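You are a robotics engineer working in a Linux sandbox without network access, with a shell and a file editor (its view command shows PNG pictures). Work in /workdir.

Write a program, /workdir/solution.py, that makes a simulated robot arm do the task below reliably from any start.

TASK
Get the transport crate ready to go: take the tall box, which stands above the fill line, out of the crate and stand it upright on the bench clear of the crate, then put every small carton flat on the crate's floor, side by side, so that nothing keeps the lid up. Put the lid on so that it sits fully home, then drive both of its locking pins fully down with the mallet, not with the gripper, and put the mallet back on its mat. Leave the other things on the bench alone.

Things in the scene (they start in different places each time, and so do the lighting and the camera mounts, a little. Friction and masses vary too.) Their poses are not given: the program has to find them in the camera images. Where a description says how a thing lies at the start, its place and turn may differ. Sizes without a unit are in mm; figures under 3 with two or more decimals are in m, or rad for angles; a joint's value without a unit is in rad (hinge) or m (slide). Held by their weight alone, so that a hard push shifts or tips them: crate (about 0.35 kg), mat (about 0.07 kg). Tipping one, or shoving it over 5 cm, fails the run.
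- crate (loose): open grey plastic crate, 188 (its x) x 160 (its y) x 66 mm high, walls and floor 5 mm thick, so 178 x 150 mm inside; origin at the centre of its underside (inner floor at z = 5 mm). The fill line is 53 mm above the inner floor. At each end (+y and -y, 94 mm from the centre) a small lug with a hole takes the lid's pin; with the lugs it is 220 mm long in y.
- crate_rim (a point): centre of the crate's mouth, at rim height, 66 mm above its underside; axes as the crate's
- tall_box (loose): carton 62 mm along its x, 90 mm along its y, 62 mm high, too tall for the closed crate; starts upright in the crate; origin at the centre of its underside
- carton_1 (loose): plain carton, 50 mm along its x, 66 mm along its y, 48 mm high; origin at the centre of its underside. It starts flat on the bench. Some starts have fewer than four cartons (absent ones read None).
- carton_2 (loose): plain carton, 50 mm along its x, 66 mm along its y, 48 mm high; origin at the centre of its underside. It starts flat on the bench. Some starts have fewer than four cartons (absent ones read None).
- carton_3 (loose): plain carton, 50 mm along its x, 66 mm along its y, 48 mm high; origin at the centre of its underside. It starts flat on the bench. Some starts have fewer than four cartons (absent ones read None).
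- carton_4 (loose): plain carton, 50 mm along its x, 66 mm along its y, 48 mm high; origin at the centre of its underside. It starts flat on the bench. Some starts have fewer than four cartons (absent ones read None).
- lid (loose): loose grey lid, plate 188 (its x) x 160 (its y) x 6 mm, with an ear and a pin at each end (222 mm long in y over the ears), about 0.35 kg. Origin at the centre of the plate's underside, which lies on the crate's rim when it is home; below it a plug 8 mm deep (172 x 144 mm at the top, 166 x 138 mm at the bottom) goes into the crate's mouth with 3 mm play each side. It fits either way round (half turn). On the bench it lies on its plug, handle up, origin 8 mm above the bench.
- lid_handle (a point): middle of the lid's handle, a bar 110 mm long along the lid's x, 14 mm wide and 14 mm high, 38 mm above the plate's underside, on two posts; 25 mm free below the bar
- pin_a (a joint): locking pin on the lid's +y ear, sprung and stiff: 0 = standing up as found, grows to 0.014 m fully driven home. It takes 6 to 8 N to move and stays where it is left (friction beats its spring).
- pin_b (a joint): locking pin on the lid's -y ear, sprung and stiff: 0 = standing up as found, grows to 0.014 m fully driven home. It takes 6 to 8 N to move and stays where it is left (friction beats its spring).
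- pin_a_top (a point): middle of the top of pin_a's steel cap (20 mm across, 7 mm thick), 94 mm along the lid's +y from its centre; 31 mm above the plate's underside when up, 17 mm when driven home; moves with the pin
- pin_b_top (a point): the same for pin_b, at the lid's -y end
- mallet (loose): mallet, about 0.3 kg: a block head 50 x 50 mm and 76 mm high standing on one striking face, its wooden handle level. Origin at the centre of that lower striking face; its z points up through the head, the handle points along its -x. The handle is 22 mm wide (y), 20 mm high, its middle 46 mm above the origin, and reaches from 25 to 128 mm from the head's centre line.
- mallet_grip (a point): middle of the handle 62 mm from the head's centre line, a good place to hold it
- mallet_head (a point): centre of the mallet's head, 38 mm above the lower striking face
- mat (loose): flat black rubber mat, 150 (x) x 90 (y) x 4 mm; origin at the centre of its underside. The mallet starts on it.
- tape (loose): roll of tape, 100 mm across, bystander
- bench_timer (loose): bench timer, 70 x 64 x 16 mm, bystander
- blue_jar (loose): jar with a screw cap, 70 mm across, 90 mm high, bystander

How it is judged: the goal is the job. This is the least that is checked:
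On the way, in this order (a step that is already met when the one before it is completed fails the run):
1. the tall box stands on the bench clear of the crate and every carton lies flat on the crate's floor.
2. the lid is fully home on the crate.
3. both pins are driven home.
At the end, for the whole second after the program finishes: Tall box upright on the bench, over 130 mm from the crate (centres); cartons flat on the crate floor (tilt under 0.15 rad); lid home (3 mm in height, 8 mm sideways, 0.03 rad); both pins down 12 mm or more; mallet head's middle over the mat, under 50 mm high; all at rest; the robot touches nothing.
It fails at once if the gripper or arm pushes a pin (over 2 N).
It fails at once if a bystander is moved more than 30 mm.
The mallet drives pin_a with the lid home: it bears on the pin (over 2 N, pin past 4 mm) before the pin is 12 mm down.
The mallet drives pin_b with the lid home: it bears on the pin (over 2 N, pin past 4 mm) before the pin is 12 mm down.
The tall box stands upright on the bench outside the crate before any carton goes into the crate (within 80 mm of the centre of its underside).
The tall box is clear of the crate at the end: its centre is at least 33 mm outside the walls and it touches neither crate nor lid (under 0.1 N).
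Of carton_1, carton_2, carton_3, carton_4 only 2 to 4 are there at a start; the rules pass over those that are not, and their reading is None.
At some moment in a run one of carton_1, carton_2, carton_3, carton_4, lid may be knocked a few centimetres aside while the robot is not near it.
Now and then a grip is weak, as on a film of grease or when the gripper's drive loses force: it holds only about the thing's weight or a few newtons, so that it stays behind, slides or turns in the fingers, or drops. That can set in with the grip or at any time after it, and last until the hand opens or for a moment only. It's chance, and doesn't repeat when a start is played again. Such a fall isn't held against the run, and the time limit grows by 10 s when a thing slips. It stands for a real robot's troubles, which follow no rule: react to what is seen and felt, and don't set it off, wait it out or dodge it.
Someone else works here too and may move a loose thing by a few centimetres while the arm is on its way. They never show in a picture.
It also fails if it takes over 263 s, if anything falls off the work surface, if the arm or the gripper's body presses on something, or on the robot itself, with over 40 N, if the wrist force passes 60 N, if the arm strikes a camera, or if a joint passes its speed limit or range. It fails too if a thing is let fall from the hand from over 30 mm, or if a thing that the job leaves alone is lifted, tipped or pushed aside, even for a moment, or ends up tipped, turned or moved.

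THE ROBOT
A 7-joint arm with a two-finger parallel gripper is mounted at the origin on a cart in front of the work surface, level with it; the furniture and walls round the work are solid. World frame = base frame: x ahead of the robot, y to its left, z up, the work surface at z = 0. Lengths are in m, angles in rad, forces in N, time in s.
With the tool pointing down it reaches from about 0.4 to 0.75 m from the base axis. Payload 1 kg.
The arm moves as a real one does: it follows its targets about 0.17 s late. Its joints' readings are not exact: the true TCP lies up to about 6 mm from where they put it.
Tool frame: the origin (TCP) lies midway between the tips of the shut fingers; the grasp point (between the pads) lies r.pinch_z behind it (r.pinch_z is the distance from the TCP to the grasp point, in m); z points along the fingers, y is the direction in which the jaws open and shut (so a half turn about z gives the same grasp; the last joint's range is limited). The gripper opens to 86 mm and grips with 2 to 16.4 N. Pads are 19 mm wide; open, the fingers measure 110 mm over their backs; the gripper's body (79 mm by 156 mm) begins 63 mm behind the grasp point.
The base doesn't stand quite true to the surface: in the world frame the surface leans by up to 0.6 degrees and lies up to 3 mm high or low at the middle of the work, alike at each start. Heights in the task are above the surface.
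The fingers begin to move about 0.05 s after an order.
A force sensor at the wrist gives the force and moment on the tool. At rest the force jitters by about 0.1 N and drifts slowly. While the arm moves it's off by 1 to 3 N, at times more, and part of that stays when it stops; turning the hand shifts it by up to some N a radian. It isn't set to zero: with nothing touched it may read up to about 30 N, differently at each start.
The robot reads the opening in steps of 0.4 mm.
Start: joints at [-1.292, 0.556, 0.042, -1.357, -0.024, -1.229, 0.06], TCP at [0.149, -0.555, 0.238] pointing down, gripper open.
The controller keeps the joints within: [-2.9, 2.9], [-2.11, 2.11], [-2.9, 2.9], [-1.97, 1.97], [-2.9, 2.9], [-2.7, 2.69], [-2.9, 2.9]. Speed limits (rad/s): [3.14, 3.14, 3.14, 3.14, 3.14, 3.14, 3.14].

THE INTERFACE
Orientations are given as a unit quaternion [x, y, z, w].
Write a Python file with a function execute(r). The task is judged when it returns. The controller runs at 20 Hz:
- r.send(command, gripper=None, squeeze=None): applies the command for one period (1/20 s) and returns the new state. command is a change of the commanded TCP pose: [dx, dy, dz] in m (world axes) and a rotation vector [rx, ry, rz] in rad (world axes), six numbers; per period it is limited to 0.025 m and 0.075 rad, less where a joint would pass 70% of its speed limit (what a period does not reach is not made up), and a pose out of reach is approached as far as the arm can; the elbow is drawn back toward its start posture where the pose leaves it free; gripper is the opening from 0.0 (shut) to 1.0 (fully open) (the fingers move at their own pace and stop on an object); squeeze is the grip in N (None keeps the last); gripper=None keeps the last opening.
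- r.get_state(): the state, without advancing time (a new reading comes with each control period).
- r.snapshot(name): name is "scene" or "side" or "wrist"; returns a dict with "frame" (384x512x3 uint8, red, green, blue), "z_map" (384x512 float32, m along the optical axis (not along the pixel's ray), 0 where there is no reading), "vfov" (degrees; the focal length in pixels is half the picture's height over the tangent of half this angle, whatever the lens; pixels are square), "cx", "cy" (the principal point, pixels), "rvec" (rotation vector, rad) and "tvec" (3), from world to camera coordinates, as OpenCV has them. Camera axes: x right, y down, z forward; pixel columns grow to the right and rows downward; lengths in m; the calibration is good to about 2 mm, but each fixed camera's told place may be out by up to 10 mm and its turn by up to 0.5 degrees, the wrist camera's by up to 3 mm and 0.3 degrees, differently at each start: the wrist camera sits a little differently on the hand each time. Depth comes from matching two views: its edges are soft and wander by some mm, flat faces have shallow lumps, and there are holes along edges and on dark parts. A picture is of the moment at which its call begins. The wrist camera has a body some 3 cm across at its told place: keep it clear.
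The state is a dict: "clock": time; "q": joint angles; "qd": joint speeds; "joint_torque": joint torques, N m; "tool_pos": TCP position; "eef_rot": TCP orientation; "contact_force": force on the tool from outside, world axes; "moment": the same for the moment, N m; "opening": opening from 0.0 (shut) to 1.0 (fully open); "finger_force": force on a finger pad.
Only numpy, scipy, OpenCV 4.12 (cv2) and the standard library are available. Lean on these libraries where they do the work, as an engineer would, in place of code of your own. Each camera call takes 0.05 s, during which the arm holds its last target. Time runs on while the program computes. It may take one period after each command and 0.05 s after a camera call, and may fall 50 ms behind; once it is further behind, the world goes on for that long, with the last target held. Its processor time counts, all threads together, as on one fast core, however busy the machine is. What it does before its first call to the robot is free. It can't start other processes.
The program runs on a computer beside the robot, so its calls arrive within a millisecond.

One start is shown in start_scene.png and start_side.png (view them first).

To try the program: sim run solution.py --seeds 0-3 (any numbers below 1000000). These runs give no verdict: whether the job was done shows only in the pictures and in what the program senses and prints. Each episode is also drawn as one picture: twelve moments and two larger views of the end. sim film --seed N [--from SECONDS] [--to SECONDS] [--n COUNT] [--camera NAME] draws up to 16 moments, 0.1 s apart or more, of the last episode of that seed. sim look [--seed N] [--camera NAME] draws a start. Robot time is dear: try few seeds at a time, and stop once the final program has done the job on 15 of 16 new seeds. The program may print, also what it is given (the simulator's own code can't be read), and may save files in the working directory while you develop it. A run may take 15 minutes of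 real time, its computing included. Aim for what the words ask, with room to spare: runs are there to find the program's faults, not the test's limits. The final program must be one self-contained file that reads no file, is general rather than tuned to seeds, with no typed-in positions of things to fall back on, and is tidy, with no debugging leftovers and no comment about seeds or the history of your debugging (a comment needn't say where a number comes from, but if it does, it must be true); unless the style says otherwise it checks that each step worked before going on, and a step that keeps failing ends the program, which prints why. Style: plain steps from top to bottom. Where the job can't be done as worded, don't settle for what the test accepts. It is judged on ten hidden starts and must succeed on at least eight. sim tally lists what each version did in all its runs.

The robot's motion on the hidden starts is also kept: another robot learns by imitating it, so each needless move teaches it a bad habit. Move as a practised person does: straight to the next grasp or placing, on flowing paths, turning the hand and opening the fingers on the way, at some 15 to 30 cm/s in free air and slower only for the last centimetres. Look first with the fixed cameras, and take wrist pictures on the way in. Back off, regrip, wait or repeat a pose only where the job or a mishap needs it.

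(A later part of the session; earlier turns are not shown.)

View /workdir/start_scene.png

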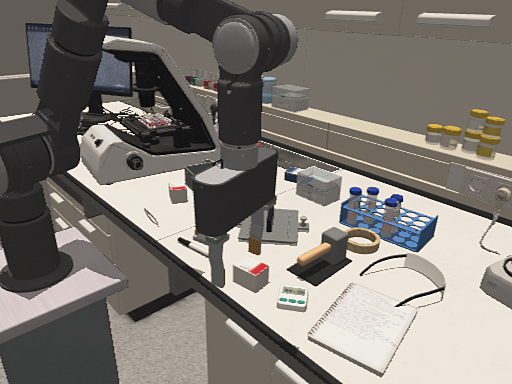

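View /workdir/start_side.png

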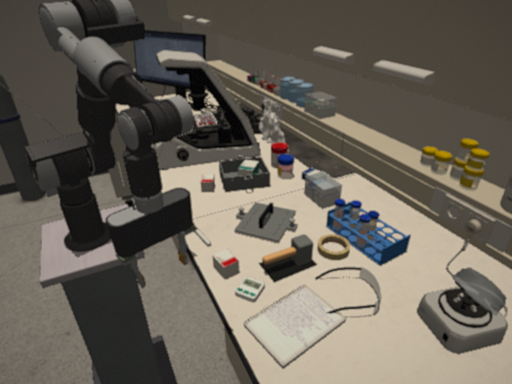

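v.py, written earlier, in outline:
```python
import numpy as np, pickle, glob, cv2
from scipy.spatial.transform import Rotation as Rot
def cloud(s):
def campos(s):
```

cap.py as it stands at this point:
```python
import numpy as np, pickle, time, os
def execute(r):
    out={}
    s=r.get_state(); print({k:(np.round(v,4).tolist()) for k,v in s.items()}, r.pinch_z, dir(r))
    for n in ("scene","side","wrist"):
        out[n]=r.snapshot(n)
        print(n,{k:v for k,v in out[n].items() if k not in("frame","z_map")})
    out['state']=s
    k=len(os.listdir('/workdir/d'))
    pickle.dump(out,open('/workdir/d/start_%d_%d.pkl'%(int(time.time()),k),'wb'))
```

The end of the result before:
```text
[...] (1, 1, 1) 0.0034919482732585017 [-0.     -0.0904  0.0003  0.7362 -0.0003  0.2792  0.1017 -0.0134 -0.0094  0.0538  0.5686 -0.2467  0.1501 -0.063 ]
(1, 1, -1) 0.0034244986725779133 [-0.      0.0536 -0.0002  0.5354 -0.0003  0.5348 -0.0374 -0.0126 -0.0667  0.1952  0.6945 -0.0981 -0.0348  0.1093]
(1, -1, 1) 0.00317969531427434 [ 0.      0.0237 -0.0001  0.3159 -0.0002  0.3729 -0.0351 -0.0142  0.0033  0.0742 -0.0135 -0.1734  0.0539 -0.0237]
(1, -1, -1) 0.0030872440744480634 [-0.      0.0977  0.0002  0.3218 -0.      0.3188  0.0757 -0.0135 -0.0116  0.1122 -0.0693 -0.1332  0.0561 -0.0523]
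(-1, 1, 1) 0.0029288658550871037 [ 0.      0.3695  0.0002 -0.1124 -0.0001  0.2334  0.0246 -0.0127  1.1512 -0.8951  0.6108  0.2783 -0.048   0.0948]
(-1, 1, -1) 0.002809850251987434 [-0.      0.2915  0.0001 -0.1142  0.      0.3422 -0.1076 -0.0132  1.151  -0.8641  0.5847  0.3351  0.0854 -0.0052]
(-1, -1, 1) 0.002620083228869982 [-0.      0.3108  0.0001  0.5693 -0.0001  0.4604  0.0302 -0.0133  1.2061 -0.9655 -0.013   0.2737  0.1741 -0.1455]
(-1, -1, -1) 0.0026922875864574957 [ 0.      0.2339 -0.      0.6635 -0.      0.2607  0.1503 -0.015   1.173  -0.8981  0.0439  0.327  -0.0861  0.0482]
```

```bash
cd /workdir; cat > t.py <<'E'
from v import *
from scipy.optimize import least_squares
np.set_printoptions(linewidth=200,precision=4,suppress=True)
shots,log=pickle.load(open(sorted(glob.glob('d/sv*'))[0],'rb'))
Q=np.array([s['q'] for s,_,_ in log]);P=np.array([s['tool_pos'] for s,_,_ in log]);RR=[Rot.from_quat(s['eef_rot']) for s,_,_ in log]
def fk(q,L,sg):
    R=np.eye(3);p=np.zeros(3);pts=[]
    for i,ax in enumerate('zyzyzyz'):
        p=p+R@np.array([L[7+i],L[14+i],L[i]]);pts.append(p);R=R@Rot.from_euler(ax,q[i]*sg[i]).as_matrix()
    return p,R,pts
import itertools
for sg in itertools.product((1,-1),repeat=3):
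    s7=[1,1,sg[0],-1,sg[1],-1,sg[2]]
    e=np.array([(Rot.from_matrix(fk(q,np.zeros(21),s7)[1]).inv()*R).as_quat(canonical=False) for q,R in zip(Q[::15],RR[::15])]);print(sg,np.abs(e).std(0),e[0])
    f=lambda L:np.r_[np.concatenate([fk(q,L,s7)[0]-p for q,p in zip(Q[::10],P[::10])]),1e-3*L[[0,2,4]],1e-3*L[7:]]
    r=least_squares(f,np.r_[0,.3,0,.4,0,.4,.3,np.zeros(14)]);print(sg,r.cost,r.x)
shots,log=pickle.load(open(sorted(glob.glob('d/sv*'))[0],'rb'))
pts=np.vstack([cloud(s)[0][cloud(s)[1]] for s in shots if s['name']!='wrist'])
p=pts[(pts[:,1]>-0.5)&(pts[:,1]<-0.1)&(pts[:,0]>0.62)]
for z in np.arange(0.1,0.9,0.04):
    q=p[abs(p[:,2]-z)<0.02]
    if len(q):print('%.2f'%z,len(q),np.percentile(q[:,0],[1,50]))
E
python3 t.py
```

```text
(1, 1, 1) [0. 0. 0. 0.] [ 0. -0.  1.  0.]
(1, 1, 1) 4.0636321533608135e-09 [-0.      0.2822  0.      0.4531 -0.      0.3519  0.3092 -0.     -0.      0.     -0.     -0.      0.     -0.     -0.      0.0471  0.0471 -0.0363 -0.0363 -0.023  -0.023 ]
(1, 1, -1) [0.     0.     0.2061 0.3241] [ 0.     -0.      0.9982 -0.0603]
(1, 1, -1) 4.0636321533608135e-09 [-0.      0.2822  0.      0.4531 -0.      0.3519  0.3092 -0.     -0.      0.     -0.     -0.      0.     -0.     -0.      0.0471  0.0471 -0.0363 -0.0363 -0.023  -0.023 ]
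(1, -1, 1) [0.0436 0.0346 0.017  0.0771] [-0.0012 -0.0202  0.9998  0.0072]
(1, -1, 1) 0.000287572040377473 [ 0.      0.138   0.      0.4207 -0.      0.2933  0.1666 -0.0008  0.0486 -0.0289  0.0888  0.2415 -0.2793  0.0492 -0.0053  0.0405  0.0405 -0.0426 -0.0426 -0.0074 -0.0074]
(1, -1, -1) [0.     0.0475 0.221  0.3083] [ 0.     -0.0203  0.9984 -0.053 ]
(1, -1, -1) 0.000287572040377473 [ 0.      0.138   0.      0.4207 -0.      0.2933  0.1666 -0.0008  0.0486 -0.0289  0.0888  0.2415 -0.2793  0.0492 -0.0053  0.0405  0.0405 -0.0426 -0.0426 -0.0074 -0.0074]
(-1, 1, 1) [0.0354 0.0287 0.0086 0.055 ] [0.0004 0.0227 0.999  0.0373]
(-1, 1, 1) 0.00042897467242612004 [ 0.      0.1782 -0.0001  0.374   0.      0.3387  0.1872 -0.0032 -0.0327  1.0037 -0.9932 -0.1702  0.1135 -0.0499 -0.0036 -0.0331 -0.0329  0.039   0.0389 -0.0173 -0.0173]
(-1, 1, -1) [0.0136 0.0323 0.2488 0.308 ] [-0.0009  0.0227  0.9995 -0.023 ]
(-1, 1, -1) 0.00042897467242612004 [ 0.      0.1782 -0.0001  0.374   0.      0.3387  0.1872 -0.0032 -0.0327  1.0037 -0.9932 -0.1702  0.1135 -0.0499 -0.0036 -0.0331 -0.0329  0.039   0.0389 -0.0173 -0.0173]
(-1, -1, 1) [0.0269 0.0243 0.0231 0.1028] [0.0001 0.0024 0.999  0.0445]
(-1, -1, 1) 0.0006522507088607502 [ 0.      0.0343  0.      0.371  -0.      0.2619  0.0391 -0.0038  0.1071  0.7646 -0.6714  0.1889 -0.2522  0.0945 -0.0067 -0.0284 -0.0285  0.0462  0.0463 -0.027  -0.0271]
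(-1, -1, -1) [0.     0.0361 0.2718 0.3028] [ 0.      0.0024  0.9999 -0.0158]
(-1, -1, -1) 0.0006522507088607502 [ 0.      0.0343  0.      0.371  -0.      0.2619  0.0391 -0.0038  0.1071  0.7646 -0.6714  0.1889 -0.2522  0.0945 -0.0067 -0.0284 -0.0285  0.0462  0.0463 -0.027  -0.0271]
0.10 6198 [0.7479 0.9818]
0.14 4599 [0.975  0.9863]
0.18 7003 [0.9778 0.9906]
0.22 6968 [0.9837 1.0539]
0.26 5581 [1.0081 1.108 ]
0.30 5012 [1.0954 1.1093]
0.34 5520 [1.0971 1.11  ]
0.38 4288 [1.09   1.1088]
0.42 3461 [1.0984 1.1072]
0.46 3602 [1.0962 1.1078]
0.50 1485 [0.7361 1.1023]
0.54 5420 [0.6951 0.7194]
0.58 4016 [0.6905 0.7235]
0.62 3352 [0.7177 0.7236]
0.66 3550 [0.7202 0.7251]
0.70 536 [0.7211 0.7257]
```

```bash
cd /workdir; rm d/start*; sed -i 's/^    s=r.get_state();.*/    s=r.get_state()/; /print(n,/d; s/^    k=len.*//; s#/workdir/d/start_%d_%d.pkl.%(int(time.time()),k)#/workdir/d/last.pkl'"'"'#' cap.py; cat cap.py; for i in $(seq 0 15); do sim run cap.py --seeds $i >/dev/null; mv d/last.pkl d/start_$(printf %02d $i).pkl; done
cat > t.py <<'E'
from v import *
ims=[];i2=[]
for f in sorted(glob.glob('d/start*')):
    d=pickle.load(open(f,'rb'))
    im=cv2.resize(d['side']['frame'][120:330,150:400,::-1],None,fx=2,fy=2,interpolation=cv2.INTER_CUBIC);cv2.putText(im,f[8:10],(5,20),0,0.7,(0,255,255),2);ims.append(im)
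cv2.imwrite('a.png',np.vstack([np.hstack(ims[i:i+4]) for i in range(0,16,4)]))
E
python3 t.py
```

View /workdir/a.png

```text
import numpy as np, pickle, time, os
def execute(r):
    out={}
    s=r.get_state()
    for n in ("scene","side","wrist"):
        out[n]=r.snapshot(n)
    out['state']=s

    pickle.dump(out,open('/workdir/d/last.pkl','wb'))
```

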